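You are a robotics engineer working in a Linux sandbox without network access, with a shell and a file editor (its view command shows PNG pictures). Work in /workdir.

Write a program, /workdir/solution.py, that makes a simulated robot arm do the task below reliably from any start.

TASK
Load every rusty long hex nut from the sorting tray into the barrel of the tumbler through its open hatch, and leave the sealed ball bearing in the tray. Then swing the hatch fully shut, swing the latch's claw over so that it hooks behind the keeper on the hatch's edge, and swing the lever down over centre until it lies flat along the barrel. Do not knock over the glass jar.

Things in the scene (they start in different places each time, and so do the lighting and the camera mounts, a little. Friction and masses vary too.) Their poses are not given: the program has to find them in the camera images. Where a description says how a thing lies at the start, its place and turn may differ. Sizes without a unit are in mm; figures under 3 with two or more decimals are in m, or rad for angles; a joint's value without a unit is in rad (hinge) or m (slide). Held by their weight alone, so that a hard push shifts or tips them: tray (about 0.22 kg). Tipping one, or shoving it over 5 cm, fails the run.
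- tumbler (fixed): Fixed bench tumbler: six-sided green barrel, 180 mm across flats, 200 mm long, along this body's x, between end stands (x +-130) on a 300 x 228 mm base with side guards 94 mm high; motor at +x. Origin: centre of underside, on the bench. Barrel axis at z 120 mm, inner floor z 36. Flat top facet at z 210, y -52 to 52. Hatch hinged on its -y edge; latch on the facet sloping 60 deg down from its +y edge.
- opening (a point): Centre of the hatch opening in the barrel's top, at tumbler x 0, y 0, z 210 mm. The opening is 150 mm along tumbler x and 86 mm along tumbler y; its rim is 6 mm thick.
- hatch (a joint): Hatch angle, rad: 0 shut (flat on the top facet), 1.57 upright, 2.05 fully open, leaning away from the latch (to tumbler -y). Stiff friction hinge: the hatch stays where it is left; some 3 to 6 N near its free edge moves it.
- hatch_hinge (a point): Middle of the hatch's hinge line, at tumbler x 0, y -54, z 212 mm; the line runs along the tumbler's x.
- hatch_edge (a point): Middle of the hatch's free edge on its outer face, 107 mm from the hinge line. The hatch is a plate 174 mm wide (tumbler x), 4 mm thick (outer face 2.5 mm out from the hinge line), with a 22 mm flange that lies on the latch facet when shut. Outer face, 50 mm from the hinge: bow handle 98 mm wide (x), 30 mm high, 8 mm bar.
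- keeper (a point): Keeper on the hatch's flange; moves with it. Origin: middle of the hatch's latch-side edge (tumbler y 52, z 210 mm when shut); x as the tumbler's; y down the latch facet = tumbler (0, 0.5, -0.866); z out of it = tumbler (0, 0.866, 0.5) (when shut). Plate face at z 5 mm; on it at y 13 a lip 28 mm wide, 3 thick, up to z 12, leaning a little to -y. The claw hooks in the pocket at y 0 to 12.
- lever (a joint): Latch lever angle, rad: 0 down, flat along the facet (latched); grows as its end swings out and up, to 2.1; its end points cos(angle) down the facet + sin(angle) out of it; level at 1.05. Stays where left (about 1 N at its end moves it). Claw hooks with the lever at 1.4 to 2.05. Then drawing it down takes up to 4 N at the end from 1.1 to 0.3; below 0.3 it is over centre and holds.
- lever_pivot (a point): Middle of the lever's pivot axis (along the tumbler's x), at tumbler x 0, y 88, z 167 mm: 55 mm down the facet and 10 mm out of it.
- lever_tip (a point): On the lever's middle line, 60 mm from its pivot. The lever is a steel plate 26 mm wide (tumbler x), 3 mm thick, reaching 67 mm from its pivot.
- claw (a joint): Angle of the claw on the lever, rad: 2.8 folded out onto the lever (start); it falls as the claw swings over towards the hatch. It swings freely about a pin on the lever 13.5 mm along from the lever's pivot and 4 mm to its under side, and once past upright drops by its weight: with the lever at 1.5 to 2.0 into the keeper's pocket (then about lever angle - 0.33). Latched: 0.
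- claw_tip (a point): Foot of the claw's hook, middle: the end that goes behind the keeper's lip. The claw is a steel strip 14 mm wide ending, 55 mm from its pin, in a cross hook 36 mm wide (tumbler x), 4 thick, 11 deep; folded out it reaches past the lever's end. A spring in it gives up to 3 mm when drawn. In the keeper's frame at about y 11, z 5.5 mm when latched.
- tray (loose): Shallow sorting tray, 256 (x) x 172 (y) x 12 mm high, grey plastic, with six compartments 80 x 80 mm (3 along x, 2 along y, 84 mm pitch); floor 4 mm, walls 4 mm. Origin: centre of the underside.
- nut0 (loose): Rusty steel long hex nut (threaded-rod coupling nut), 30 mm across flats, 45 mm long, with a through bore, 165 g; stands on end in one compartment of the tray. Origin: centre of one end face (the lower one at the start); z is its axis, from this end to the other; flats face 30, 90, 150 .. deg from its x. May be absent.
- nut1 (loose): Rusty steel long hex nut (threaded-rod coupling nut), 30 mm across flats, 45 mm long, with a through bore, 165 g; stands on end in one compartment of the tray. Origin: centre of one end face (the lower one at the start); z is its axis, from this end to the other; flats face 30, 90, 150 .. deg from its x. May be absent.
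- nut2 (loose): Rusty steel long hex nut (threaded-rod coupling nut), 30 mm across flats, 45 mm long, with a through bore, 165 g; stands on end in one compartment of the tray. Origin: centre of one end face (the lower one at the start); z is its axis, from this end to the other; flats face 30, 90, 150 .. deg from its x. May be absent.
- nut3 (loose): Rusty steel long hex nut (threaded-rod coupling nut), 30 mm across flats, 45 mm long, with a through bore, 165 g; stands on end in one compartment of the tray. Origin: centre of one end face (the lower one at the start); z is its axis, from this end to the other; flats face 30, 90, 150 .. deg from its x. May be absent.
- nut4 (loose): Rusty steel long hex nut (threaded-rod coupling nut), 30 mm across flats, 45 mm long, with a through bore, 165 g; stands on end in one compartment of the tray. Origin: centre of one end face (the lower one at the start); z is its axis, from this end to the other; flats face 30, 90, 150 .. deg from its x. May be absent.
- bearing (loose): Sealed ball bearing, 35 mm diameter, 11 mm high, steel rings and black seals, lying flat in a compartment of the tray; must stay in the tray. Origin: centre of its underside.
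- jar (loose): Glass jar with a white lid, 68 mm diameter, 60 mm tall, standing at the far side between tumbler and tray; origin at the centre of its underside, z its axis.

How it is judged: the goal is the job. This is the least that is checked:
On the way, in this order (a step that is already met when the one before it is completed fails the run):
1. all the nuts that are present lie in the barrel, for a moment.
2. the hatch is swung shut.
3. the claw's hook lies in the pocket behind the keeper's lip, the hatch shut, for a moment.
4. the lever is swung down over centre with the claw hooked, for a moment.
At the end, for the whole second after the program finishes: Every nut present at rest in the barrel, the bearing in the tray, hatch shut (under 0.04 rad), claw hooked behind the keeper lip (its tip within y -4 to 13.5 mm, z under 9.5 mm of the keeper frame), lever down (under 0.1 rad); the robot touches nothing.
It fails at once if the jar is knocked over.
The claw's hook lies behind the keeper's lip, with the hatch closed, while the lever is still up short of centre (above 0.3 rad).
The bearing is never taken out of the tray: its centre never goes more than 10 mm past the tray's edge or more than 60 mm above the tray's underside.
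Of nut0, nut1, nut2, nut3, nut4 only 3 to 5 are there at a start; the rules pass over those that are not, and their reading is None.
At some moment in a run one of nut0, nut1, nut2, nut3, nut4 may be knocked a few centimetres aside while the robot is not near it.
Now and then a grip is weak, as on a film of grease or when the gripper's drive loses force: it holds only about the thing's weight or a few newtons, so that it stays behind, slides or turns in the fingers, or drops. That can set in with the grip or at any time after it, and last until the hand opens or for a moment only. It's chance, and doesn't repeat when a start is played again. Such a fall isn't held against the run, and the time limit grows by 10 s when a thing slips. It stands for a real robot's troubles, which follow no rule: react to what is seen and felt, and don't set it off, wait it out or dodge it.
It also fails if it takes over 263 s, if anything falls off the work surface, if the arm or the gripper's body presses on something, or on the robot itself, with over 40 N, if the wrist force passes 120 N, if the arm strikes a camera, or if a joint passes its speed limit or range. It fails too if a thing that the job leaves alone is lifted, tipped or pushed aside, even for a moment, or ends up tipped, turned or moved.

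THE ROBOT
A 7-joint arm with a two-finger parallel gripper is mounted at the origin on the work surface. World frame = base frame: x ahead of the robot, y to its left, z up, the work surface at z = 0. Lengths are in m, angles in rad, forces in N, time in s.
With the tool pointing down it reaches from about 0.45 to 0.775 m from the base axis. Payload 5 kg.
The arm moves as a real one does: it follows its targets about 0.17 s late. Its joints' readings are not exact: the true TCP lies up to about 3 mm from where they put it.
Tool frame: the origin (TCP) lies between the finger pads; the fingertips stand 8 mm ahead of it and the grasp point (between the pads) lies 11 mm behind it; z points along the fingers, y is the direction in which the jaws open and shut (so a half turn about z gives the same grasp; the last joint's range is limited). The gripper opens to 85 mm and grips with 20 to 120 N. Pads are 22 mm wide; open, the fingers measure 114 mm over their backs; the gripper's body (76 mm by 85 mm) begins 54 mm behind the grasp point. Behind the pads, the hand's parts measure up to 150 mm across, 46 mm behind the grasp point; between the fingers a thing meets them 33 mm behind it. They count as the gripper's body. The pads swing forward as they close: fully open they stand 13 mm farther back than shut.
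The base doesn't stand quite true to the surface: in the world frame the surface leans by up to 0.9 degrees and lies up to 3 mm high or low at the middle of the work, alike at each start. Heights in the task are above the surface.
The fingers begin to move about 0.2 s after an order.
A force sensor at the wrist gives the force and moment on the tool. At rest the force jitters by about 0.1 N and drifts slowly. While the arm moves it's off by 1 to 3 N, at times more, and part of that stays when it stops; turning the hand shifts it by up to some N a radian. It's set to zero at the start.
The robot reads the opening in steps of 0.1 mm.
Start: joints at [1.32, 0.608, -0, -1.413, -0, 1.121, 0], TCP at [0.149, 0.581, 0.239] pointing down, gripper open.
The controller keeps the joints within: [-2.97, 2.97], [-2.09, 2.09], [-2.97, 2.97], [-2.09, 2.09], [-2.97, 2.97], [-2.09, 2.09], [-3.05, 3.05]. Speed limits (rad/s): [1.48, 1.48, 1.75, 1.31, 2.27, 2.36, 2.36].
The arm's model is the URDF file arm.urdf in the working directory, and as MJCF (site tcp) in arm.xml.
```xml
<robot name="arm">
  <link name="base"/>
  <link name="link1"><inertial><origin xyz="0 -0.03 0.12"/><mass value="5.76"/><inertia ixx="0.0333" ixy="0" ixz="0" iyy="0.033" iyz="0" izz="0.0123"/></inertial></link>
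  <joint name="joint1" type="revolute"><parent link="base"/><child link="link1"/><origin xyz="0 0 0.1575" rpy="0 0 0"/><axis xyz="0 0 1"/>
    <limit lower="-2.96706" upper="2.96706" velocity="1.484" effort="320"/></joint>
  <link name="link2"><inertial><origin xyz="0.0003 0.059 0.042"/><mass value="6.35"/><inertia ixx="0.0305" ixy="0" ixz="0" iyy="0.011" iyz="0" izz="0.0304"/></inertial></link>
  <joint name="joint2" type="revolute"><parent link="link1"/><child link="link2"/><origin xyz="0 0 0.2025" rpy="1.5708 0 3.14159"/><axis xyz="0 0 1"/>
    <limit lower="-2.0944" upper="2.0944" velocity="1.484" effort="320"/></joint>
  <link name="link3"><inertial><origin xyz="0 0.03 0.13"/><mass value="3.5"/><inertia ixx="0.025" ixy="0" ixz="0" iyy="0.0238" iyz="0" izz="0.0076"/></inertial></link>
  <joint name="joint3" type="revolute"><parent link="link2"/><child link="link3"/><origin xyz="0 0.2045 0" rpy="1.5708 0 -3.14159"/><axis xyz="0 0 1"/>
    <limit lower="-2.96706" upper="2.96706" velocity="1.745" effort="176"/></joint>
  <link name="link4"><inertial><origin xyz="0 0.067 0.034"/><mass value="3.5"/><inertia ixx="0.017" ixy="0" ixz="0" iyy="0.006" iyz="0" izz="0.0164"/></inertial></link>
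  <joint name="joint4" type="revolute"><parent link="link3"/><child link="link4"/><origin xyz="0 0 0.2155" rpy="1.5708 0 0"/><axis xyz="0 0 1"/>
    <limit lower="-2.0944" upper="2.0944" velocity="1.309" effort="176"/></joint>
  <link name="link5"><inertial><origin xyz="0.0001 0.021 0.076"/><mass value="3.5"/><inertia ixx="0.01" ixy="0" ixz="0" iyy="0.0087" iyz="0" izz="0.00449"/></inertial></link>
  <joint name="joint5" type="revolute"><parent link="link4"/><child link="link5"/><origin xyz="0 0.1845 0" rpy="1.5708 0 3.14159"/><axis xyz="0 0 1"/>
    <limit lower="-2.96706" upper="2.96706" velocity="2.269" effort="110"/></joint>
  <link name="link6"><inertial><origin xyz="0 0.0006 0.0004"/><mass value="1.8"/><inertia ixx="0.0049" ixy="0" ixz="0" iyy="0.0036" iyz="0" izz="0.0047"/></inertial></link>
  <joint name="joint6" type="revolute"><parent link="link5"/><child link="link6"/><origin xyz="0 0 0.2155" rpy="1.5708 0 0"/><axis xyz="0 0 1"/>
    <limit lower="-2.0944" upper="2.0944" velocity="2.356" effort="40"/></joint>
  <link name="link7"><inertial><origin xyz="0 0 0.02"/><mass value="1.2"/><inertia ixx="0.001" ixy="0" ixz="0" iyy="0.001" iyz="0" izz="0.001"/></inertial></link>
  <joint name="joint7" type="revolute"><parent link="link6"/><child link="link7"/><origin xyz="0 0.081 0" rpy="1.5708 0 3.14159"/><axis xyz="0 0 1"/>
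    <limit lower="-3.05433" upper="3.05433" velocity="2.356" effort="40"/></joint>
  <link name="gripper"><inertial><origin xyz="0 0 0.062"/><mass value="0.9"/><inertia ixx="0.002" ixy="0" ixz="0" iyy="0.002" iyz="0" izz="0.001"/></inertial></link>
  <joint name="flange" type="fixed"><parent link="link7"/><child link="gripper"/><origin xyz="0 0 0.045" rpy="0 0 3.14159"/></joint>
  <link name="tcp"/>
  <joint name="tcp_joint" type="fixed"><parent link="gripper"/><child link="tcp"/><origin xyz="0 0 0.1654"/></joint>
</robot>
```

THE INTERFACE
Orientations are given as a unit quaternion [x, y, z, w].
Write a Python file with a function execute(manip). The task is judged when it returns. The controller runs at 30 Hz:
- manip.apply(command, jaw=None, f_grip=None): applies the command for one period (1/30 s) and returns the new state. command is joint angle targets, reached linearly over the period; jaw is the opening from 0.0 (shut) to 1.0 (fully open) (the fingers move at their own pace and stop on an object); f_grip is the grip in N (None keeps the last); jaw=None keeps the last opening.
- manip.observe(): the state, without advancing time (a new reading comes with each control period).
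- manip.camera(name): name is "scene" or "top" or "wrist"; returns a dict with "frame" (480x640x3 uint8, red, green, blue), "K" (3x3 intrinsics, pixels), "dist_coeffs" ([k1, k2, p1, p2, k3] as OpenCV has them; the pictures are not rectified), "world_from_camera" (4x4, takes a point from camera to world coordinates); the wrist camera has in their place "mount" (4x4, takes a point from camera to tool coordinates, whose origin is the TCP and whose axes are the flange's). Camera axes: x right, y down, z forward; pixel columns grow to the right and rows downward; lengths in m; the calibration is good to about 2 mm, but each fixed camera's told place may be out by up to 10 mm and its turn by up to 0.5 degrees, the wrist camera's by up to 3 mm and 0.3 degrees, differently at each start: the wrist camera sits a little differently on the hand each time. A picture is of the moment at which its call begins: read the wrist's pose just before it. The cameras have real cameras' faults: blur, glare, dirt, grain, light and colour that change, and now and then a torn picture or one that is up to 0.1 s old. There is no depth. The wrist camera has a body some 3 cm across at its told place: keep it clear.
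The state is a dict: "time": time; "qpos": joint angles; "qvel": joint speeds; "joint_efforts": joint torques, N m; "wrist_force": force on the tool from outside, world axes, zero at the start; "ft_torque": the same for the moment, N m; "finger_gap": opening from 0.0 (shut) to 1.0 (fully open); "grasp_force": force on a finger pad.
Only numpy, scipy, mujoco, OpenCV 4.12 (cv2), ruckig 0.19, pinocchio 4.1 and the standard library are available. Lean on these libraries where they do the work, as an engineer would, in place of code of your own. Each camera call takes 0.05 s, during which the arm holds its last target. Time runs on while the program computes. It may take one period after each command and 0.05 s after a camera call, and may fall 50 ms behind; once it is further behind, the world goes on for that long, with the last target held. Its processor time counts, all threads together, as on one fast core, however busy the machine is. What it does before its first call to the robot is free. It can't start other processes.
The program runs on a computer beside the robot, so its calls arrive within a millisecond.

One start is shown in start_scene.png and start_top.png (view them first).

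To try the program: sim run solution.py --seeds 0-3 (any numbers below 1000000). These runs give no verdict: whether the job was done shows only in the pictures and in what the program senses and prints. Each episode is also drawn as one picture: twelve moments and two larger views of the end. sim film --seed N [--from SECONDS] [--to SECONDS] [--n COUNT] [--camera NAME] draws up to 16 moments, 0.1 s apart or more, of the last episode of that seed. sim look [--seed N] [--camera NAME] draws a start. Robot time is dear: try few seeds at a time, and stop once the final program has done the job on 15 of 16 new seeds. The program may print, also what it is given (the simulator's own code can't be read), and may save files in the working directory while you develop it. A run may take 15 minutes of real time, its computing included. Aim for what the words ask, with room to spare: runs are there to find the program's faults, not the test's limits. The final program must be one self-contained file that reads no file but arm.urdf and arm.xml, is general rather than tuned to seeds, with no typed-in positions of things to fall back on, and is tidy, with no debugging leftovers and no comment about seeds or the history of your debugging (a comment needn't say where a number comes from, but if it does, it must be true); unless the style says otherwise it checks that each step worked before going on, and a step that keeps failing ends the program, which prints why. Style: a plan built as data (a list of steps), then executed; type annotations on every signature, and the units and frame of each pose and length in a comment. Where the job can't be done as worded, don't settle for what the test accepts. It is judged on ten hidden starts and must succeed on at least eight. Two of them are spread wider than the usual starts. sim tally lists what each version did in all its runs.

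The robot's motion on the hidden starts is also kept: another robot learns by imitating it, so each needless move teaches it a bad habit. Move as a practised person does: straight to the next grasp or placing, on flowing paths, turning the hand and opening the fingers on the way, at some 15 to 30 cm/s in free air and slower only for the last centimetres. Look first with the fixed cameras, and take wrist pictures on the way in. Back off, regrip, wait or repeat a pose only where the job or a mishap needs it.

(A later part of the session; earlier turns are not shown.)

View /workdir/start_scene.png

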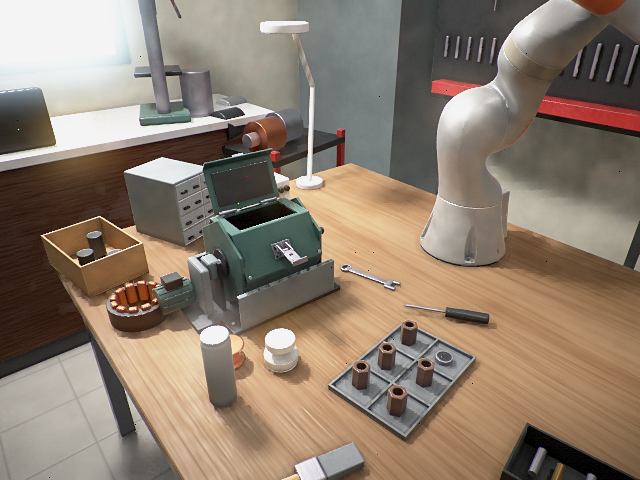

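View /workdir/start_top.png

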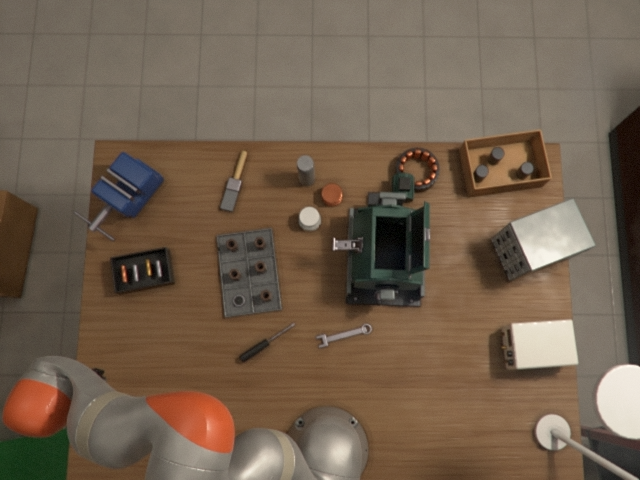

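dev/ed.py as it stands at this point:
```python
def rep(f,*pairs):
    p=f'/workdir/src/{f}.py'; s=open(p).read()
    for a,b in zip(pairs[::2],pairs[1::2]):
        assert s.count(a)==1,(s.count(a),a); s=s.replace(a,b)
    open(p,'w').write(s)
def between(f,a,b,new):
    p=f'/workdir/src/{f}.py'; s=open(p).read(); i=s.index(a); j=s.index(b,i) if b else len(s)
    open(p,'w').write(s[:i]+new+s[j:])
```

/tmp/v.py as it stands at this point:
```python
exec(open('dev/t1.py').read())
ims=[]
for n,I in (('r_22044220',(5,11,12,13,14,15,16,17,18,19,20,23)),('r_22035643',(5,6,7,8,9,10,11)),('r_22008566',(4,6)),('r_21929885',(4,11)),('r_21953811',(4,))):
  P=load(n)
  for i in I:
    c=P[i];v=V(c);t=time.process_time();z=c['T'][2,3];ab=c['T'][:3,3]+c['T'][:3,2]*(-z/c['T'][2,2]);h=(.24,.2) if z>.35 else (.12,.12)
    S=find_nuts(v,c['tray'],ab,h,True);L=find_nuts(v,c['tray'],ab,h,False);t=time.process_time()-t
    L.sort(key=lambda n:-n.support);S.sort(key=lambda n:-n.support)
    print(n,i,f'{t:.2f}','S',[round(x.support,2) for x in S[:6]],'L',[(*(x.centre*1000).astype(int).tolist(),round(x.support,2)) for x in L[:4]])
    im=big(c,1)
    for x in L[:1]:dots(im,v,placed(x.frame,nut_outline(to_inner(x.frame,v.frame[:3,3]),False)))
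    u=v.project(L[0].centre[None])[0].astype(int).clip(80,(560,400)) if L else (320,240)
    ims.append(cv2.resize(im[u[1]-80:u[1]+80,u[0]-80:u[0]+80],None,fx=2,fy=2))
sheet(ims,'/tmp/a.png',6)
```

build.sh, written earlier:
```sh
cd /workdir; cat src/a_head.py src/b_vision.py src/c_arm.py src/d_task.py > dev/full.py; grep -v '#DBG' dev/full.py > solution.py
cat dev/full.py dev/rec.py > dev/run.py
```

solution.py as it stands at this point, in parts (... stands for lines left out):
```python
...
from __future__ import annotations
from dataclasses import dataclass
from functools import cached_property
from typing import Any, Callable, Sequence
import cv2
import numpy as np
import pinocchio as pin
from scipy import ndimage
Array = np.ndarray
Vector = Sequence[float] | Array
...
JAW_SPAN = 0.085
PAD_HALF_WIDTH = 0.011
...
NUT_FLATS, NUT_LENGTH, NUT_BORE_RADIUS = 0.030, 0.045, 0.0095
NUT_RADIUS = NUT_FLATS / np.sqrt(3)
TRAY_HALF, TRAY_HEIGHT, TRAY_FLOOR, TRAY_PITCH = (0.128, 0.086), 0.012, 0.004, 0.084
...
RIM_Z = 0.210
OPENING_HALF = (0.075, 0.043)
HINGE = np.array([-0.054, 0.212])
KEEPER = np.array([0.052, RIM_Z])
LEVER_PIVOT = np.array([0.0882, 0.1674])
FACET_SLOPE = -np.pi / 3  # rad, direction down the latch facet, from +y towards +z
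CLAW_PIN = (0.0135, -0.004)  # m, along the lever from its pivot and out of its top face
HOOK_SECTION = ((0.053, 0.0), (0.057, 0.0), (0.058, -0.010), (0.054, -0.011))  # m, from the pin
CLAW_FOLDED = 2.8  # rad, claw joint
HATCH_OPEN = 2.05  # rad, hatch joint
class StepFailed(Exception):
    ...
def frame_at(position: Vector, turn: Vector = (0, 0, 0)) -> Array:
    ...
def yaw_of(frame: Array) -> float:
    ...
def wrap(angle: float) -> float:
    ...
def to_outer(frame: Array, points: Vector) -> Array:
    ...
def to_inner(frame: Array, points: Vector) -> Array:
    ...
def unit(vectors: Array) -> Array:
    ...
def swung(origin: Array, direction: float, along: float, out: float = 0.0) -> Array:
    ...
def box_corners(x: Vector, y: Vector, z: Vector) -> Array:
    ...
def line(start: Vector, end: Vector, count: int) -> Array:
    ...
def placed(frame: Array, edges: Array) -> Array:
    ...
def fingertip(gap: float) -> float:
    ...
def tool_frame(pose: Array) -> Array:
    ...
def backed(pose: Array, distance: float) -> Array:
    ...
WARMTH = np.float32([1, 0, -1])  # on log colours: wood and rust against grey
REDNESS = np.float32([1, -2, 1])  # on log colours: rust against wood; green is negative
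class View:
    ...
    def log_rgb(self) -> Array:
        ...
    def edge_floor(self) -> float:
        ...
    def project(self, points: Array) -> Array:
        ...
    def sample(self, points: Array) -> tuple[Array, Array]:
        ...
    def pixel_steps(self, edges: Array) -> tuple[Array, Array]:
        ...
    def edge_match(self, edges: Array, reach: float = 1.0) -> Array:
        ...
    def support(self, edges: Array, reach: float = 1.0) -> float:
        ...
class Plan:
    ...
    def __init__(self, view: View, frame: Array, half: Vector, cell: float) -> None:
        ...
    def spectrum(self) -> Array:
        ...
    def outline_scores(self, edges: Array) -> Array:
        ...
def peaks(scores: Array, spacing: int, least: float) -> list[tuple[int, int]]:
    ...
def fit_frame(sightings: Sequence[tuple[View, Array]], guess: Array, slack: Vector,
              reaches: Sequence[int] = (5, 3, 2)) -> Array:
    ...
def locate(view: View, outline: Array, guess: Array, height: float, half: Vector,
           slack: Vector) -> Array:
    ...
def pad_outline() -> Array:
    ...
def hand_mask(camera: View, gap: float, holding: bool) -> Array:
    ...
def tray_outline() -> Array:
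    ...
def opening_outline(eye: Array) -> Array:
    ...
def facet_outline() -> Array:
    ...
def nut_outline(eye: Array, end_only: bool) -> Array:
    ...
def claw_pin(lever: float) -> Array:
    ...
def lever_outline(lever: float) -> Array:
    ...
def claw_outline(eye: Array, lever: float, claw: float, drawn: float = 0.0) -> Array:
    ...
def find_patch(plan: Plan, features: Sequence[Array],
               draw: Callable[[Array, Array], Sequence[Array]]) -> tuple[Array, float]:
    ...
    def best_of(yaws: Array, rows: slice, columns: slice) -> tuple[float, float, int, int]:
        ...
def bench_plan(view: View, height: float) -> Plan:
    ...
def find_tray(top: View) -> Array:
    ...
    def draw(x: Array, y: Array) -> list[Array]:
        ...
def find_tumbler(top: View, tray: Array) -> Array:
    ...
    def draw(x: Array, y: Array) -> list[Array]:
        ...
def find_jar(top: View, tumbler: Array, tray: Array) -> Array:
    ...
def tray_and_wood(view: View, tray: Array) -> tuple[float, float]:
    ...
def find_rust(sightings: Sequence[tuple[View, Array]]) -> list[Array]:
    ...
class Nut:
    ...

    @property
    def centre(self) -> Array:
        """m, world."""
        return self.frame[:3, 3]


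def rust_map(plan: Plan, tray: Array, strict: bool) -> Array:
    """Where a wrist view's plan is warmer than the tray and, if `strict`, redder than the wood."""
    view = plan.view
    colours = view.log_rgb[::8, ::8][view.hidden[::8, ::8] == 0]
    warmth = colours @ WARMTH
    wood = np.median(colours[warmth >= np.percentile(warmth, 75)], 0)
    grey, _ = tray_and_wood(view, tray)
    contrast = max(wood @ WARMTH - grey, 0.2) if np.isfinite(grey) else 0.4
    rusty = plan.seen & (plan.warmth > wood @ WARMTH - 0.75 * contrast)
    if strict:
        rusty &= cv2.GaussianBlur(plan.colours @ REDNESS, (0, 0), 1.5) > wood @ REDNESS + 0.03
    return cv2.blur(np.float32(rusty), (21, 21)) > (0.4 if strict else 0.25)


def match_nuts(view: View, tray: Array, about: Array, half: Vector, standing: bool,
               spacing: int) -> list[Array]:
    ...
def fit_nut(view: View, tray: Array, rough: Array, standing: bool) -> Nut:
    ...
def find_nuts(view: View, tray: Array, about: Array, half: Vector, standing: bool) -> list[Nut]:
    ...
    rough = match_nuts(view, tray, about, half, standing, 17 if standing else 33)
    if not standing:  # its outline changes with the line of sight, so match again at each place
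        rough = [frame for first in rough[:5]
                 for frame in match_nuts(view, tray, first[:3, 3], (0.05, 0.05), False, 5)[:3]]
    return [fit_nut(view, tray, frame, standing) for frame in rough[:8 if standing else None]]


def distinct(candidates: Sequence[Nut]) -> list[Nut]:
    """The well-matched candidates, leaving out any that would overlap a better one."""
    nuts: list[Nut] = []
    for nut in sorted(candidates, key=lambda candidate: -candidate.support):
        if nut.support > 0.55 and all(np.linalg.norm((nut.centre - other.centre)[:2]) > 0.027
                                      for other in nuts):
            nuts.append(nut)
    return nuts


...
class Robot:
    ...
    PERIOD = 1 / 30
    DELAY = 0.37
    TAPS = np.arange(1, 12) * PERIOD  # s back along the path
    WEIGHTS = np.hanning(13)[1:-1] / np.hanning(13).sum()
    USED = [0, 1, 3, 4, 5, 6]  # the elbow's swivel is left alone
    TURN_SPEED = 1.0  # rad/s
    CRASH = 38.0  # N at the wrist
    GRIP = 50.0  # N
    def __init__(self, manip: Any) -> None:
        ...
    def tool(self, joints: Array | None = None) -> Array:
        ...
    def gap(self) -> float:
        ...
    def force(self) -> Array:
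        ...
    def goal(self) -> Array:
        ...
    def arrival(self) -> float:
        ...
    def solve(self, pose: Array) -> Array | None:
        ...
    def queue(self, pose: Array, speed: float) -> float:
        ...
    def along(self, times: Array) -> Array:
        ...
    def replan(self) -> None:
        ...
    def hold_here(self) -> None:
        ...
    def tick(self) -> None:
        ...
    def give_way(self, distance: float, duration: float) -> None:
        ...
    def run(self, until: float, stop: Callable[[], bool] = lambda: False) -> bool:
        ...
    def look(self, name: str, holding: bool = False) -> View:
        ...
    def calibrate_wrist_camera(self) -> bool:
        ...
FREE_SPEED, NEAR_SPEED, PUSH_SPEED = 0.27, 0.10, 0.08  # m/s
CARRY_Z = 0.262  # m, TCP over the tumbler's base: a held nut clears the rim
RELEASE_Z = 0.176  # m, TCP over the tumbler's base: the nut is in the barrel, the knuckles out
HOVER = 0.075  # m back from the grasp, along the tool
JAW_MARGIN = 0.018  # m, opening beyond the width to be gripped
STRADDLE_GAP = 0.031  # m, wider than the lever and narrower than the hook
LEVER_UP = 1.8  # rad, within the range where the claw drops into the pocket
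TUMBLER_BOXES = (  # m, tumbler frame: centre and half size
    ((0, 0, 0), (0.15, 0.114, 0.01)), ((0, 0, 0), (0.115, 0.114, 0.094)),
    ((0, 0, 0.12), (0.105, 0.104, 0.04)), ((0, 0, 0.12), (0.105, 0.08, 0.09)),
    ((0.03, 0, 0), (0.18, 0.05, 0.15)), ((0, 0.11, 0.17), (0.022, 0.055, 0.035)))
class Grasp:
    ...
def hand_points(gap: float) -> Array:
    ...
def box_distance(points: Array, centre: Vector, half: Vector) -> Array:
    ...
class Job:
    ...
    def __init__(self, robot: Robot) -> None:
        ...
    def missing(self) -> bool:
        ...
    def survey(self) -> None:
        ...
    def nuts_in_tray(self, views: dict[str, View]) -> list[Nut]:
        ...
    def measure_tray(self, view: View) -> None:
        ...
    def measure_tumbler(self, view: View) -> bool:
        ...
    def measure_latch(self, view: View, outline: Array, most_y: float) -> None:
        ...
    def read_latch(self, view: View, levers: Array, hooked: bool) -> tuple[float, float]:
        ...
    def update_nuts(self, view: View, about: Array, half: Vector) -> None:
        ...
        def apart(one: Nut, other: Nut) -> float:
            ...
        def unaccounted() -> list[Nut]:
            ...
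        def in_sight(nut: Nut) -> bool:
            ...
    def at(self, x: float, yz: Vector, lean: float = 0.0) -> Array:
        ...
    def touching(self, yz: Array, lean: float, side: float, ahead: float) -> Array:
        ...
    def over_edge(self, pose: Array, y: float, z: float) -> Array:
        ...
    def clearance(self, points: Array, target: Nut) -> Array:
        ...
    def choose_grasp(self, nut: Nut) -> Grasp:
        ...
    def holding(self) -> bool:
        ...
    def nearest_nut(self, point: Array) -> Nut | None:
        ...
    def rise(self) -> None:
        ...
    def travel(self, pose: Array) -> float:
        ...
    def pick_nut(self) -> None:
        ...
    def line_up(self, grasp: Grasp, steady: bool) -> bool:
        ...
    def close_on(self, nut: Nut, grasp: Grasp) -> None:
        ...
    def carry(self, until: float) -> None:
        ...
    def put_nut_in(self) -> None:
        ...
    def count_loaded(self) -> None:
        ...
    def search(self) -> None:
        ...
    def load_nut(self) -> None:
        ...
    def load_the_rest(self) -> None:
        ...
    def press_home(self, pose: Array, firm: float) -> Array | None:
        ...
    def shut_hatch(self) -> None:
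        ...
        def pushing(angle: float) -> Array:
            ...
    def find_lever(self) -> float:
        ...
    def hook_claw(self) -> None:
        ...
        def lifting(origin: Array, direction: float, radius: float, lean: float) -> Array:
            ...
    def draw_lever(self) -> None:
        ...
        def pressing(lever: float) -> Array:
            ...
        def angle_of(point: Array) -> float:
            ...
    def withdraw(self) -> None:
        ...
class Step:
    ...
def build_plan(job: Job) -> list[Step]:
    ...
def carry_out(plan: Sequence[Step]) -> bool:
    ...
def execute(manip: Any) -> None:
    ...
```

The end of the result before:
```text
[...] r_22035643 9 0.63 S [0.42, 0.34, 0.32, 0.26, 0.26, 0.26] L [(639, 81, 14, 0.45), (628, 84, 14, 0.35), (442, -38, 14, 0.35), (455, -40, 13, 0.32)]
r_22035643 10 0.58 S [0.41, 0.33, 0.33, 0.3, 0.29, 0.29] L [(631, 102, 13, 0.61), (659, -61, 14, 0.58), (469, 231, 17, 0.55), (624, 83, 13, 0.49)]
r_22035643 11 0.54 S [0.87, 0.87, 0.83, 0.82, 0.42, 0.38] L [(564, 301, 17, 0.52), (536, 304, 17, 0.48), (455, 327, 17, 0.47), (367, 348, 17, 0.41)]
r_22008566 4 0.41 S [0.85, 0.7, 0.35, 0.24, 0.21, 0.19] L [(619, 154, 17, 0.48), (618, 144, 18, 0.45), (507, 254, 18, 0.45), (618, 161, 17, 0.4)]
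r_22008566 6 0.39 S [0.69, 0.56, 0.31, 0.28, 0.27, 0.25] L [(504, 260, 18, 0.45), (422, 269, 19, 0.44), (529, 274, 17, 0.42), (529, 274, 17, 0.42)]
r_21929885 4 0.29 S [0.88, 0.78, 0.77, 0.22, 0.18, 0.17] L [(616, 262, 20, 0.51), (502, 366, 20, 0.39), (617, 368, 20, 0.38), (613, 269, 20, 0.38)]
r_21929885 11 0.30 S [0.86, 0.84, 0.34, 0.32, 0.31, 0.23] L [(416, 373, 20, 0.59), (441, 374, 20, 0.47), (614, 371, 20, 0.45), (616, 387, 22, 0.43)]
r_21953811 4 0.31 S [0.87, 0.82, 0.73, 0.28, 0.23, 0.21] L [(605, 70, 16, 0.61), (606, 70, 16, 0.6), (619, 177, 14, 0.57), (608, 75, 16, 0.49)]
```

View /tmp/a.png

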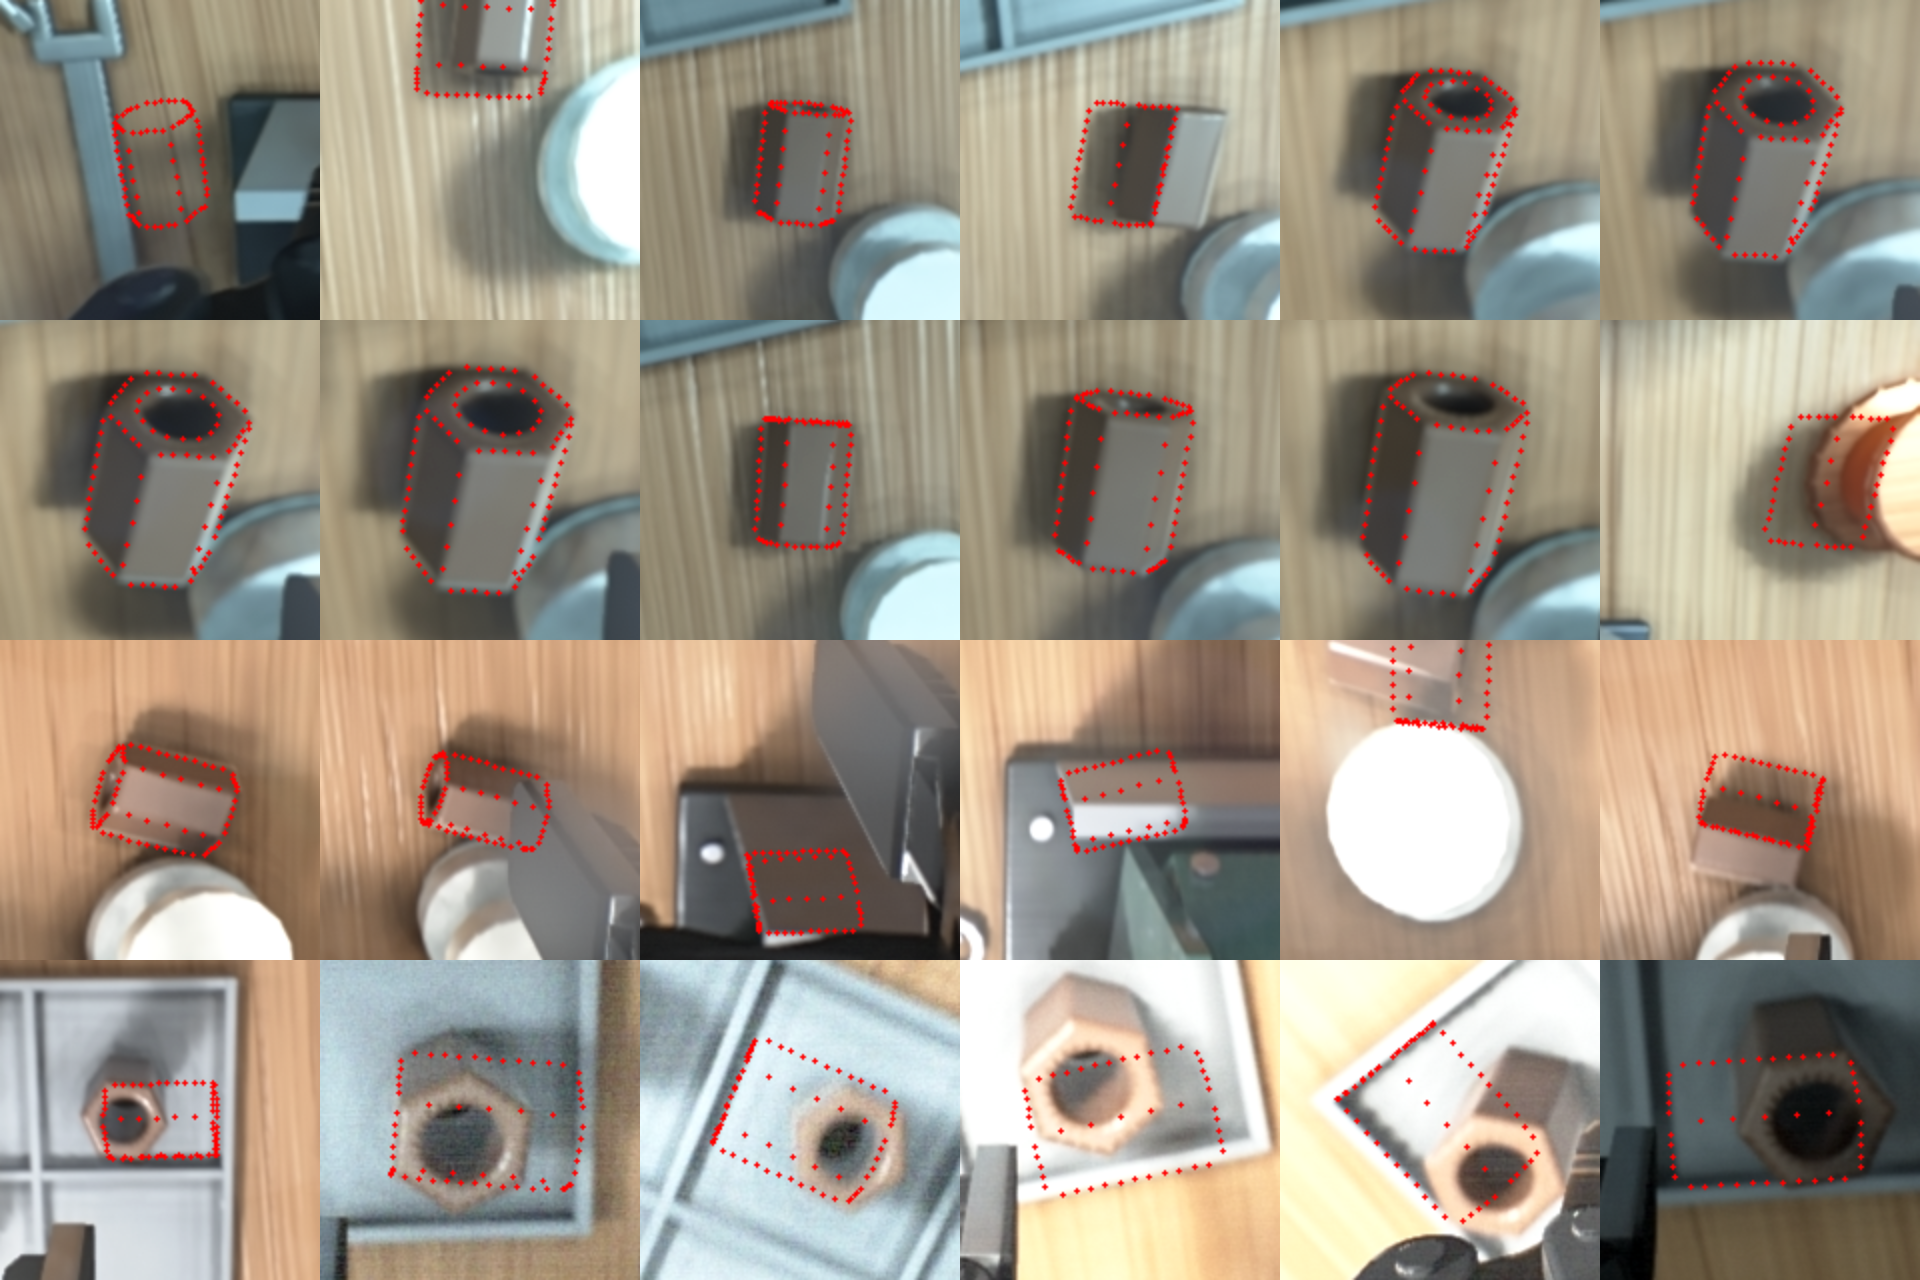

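```bash
cd /workdir; python - <<'E'
import sys,re; sys.path.insert(0,'dev')
from ed import *
between('b_vision','def rust_map','def distinct','''def rust_image(view: View, tray: Array, strict: bool) -> Array:
    """From 0 to 1 at each pixel: warmer than the tray and, if `strict`, redder than the wood."""
    colours = view.log_rgb[::8, ::8][view.hidden[::8, ::8] == 0]
    warmth = colours @ WARMTH
    wood = np.median(colours[warmth >= np.percentile(warmth, 75)], 0)
    grey, _ = tray_and_wood(view, tray)
    contrast = max(wood @ WARMTH - grey, 0.2) if np.isfinite(grey) else 0.4
    warmth, redness = cv2.split(cv2.transform(view.log_rgb - wood, np.stack([WARMTH, REDNESS])))
    rust = np.float32((warmth > -0.75 * contrast) & (view.hidden == 0))
    if strict:
        rust *= np.clip(cv2.GaussianBlur(redness, (0, 0), 2) / 0.06 - 0.3, 0, 1)
    return rust


def match_nuts(view: View, rust: Array, floor: Array, half: Vector, standing: bool,
               spacing: int) -> list[Array]:
    """Rough nut frames, best first and `spacing` cells apart, within `half` (m) of frame `floor`."""
    if standing:
        height, turns = NUT_LENGTH, np.arange(5) * np.pi / 15
        posture = frame_at((0, 0, -NUT_LENGTH / 2))
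    else:
        height, turns = NUT_FLATS / 2, np.arange(24) * np.pi / 24
        posture = frame_at((0, 0, 0), (np.pi / 2, 0, 0))
    plan = Plan(view, floor @ frame_at((0, 0, height)), half, 0.00125)
    frames = [plan.frame @ frame_at((0, 0, 0), (0, 0, turn)) @ posture for turn in turns]
    scores = np.array([plan.outline_scores(placed(frame, nut_outline(
        to_inner(frame, view.frame[:3, 3]), standing))) for frame in frames])
    rusty = cv2.blur(cv2.remap(rust, view.project(plan.points), None, cv2.INTER_LINEAR), (21, 21))
    weight = rusty > 0.25 if standing else rusty
    return [frame_at(plan.points[pixel] - plan.frame[:3, 3]) @ frames[scores[:, *pixel].argmax()]
            for pixel in peaks(scores.max(0) * weight, spacing, 0.2 if standing else 0.08)]


def rust_contrast(view: View, rust: Array, frame: Array) -> float:
    """How much rustier a picture is inside a nut's silhouette than just around it."""
    corners = np.array([(NUT_RADIUS * np.cos(turn), NUT_RADIUS * np.sin(turn), end * NUT_LENGTH / 2)
                        for turn in np.arange(6) * np.pi / 3 for end in (-1, 1)])
    zones = np.zeros(rust.shape, np.uint8)
    for zone, scale in ((1, 1.4), (0, 1.05), (2, 0.95)):
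        hull = cv2.convexHull(view.project(to_outer(frame, corners * scale)).astype(np.int32))
        cv2.fillConvexPoly(zones, hull, zone)
    around, inside = (cv2.mean(rust, np.uint8(zones == zone))[0] for zone in (1, 2))
    return inside - around


def find_nuts(view: View, tray: Array, about: Array, half: Vector, standing: bool) -> list[Nut]:
    """Standing or lying nuts in a wrist view, within `half` (m, tray x and y) of `about` (world)."""
    def floor_at(point: Array) -> Array:
        return tray @ frame_at((*to_inner(tray, point)[:2], TRAY_FLOOR))

    rust, eye, nuts = rust_image(view, tray, not standing), view.frame[:3, 3], []
    if standing:
        rough = match_nuts(view, rust, floor_at(about), half, True, 17)[:8]
        slack = (0.005, 0.005, 0.001, 0.02, 0.02, 0.2)
    else:  # its outline changes with the line of sight, so match again at each place
        rough = [frame for first in match_nuts(view, rust, floor_at(about), half, False, 33)[:6]
                 for frame in match_nuts(view, rust, floor_at(first[:3, 3]), (0.05, 0.05), False, 5)[:3]]
        slack = (0.005, 0.005, 0.002, 0.1, 0.1, 0.2)
    for frame in rough:
        if (np.abs(to_inner(tray, frame[:3, 3])[:2]) > TRAY_HALF).any():  # down on the bench
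            frame = frame_at((frame[:3, 3] - eye) * TRAY_FLOOR / (eye[2] - frame[2, 3])) @ frame
        outline = nut_outline(to_inner(frame, eye), standing)
        frame = fit_frame([(view, outline)], frame, slack, (4, 3, 2))
        support = view.support(placed(frame, outline))
        if not standing:
            support = 0.6 * support + 0.4 * rust_contrast(view, rust, frame)
        nuts.append(Nut(frame, standing, support))
    return nuts


''')
E
sh dev/build.sh; python /tmp/v.py
```

View /tmp/a.png

```text
r_22044220 5 0.77 S [0.74, 0.34, 0.27, 0.26, 0.25, 0.23] L [(541, 118, 13, 0.32), (585, 66, 13, 0.31), (591, 52, 14, 0.3), (576, 63, 13, 0.29)]
r_22044220 11 0.45 S [0.56, 0.48, 0.44, 0.31, 0.31, 0.26] L [(535, 131, 13, 0.53), (525, 134, 13, 0.42), (591, 98, 13, 0.32), (581, 81, 13, 0.3)]
r_22044220 12 0.51 S [0.31, 0.29, 0.27, 0.25, 0.24, 0.23] L [(546, 141, 14, 0.53), (534, 143, 14, 0.48), (536, 132, 13, 0.44), (536, 132, 13, 0.44)]
r_22044220 13 0.68 S [0.34, 0.33, 0.32, 0.32, 0.3, 0.29] L [(528, 143, 13, 0.59), (542, 141, 13, 0.54), (545, 141, 13, 0.5), (598, 68, 13, 0.33)]
r_22044220 14 0.39 S [0.4, 0.39, 0.28, 0.28, 0.25, 0.25] L [(545, 140, 15, 0.67), (545, 140, 15, 0.67), (540, 153, 13, 0.52), (544, 156, 13, 0.38)]
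r_22044220 15 0.28 S [0.47, 0.39, 0.3, 0.28, 0.27, 0.22] L [(546, 140, 15, 0.71), (540, 154, 14, 0.48), (547, 157, 13, 0.33)]
r_22044220 16 0.26 S [0.43, 0.37, 0.33, 0.27, 0.23, 0.23] L [(546, 140, 15, 0.71), (534, 156, 15, 0.41), (542, 158, 14, 0.4)]
r_22044220 17 0.24 S [0.46, 0.38, 0.3, 0.28, 0.24, 0.22] L [(546, 140, 15, 0.72), (541, 154, 13, 0.46), (534, 154, 14, 0.46)]
r_22044220 18 0.62 S [0.33, 0.27, 0.27, 0.25, 0.24, 0.23] L [(543, 141, 14, 0.57), (770, 24, 13, 0.51), (534, 142, 14, 0.48), (767, 27, 13, 0.41)]
r_22044220 19 0.40 S [0.31, 0.26, 0.25, 0.24, 0.23, 0.23] L [(545, 142, 15, 0.58), (536, 133, 12, 0.37), (540, 150, 13, 0.35), (542, 91, 13, 0.33)]
r_22044220 20 0.33 S [0.32, 0.3, 0.26, 0.26, 0.23, 0.22] L [(546, 141, 14, 0.65), (546, 143, 15, 0.56), (538, 152, 12, 0.31), (544, 130, 14, 0.31)]
r_22044220 23 0.66 S [0.62, 0.49, 0.37, 0.31, 0.3, 0.28] L [(767, 20, 13, 0.44), (762, 12, 13, 0.37), (776, 16, 14, 0.35), (479, 47, 13, 0.33)]
r_22035643 5 1.16 S [0.33, 0.32, 0.29, 0.26, 0.2, 0.2] L [(623, 84, 13, 0.76), (766, 73, 14, 0.54), (631, 81, 13, 0.51), (756, 74, 14, 0.45)]
r_22035643 6 0.86 S [0.91, 0.87, 0.81, 0.71, 0.43, 0.39] L [(623, 82, 14, 0.59), (373, 348, 17, 0.54), (385, 341, 17, 0.49), (618, 84, 14, 0.47)]
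r_22035643 7 0.56 S [0.82, 0.45, 0.36, 0.31, 0.3, 0.28] L [(625, 84, 14, 0.69), (615, 95, 14, 0.58), (454, -38, 13, 0.48), (460, -70, 14, 0.47)]
r_22035643 8 0.56 S [0.36, 0.29, 0.27, 0.27, 0.25, 0.25] L [(614, 81, 14, 0.6), (616, 75, 14, 0.35), (624, 84, 14, 0.31), (486, 0, 13, 0.3)]
r_22035643 9 0.67 S [0.43, 0.33, 0.31, 0.28, 0.25, 0.22] L [(627, 82, 14, 0.42), (621, 78, 14, 0.4), (615, 81, 14, 0.33)]
r_22035643 10 0.69 S [0.4, 0.33, 0.31, 0.29, 0.28, 0.28] L [(623, 83, 13, 0.6), (799, 46, 14, 0.46), (624, 78, 14, 0.45), (627, 77, 14, 0.44)]
r_22035643 11 0.78 S [0.87, 0.87, 0.83, 0.82, 0.43, 0.38] L [(627, 88, 14, 0.57), (625, 83, 13, 0.49), (617, 93, 14, 0.44), (378, 333, 17, 0.44)]
r_22008566 4 0.28 S [0.85, 0.71, 0.32, 0.24, 0.22, 0.21] L [(507, 254, 18, 0.39), (618, 144, 18, 0.38), (507, 232, 17, 0.37), (614, 161, 17, 0.33)]
r_22008566 6 0.45 S [0.71, 0.57, 0.31, 0.29, 0.26, 0.26] L [(422, 269, 19, 0.37), (422, 249, 18, 0.36), (528, 261, 17, 0.35), (504, 260, 18, 0.35)]
r_21929885 4 0.53 S [0.88, 0.8, 0.77, 0.23, 0.16, 0.14] L [(616, 267, 21, 0.44), (501, 348, 19, 0.43), (608, 285, 19, 0.41), (590, 372, 20, 0.41)]
r_21929885 11 0.54 S [0.86, 0.84, 0.33, 0.33, 0.32, 0.23] L [(614, 363, 19, 0.51), (602, 371, 20, 0.46), (511, 351, 20, 0.46), (614, 371, 20, 0.46)]
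r_21953811 4 0.45 S [0.87, 0.82, 0.72, 0.28, 0.22, 0.22] L [(619, 177, 14, 0.5), (605, 70, 16, 0.47), (534, 176, 17, 0.42), (624, 69, 17, 0.4)]
```

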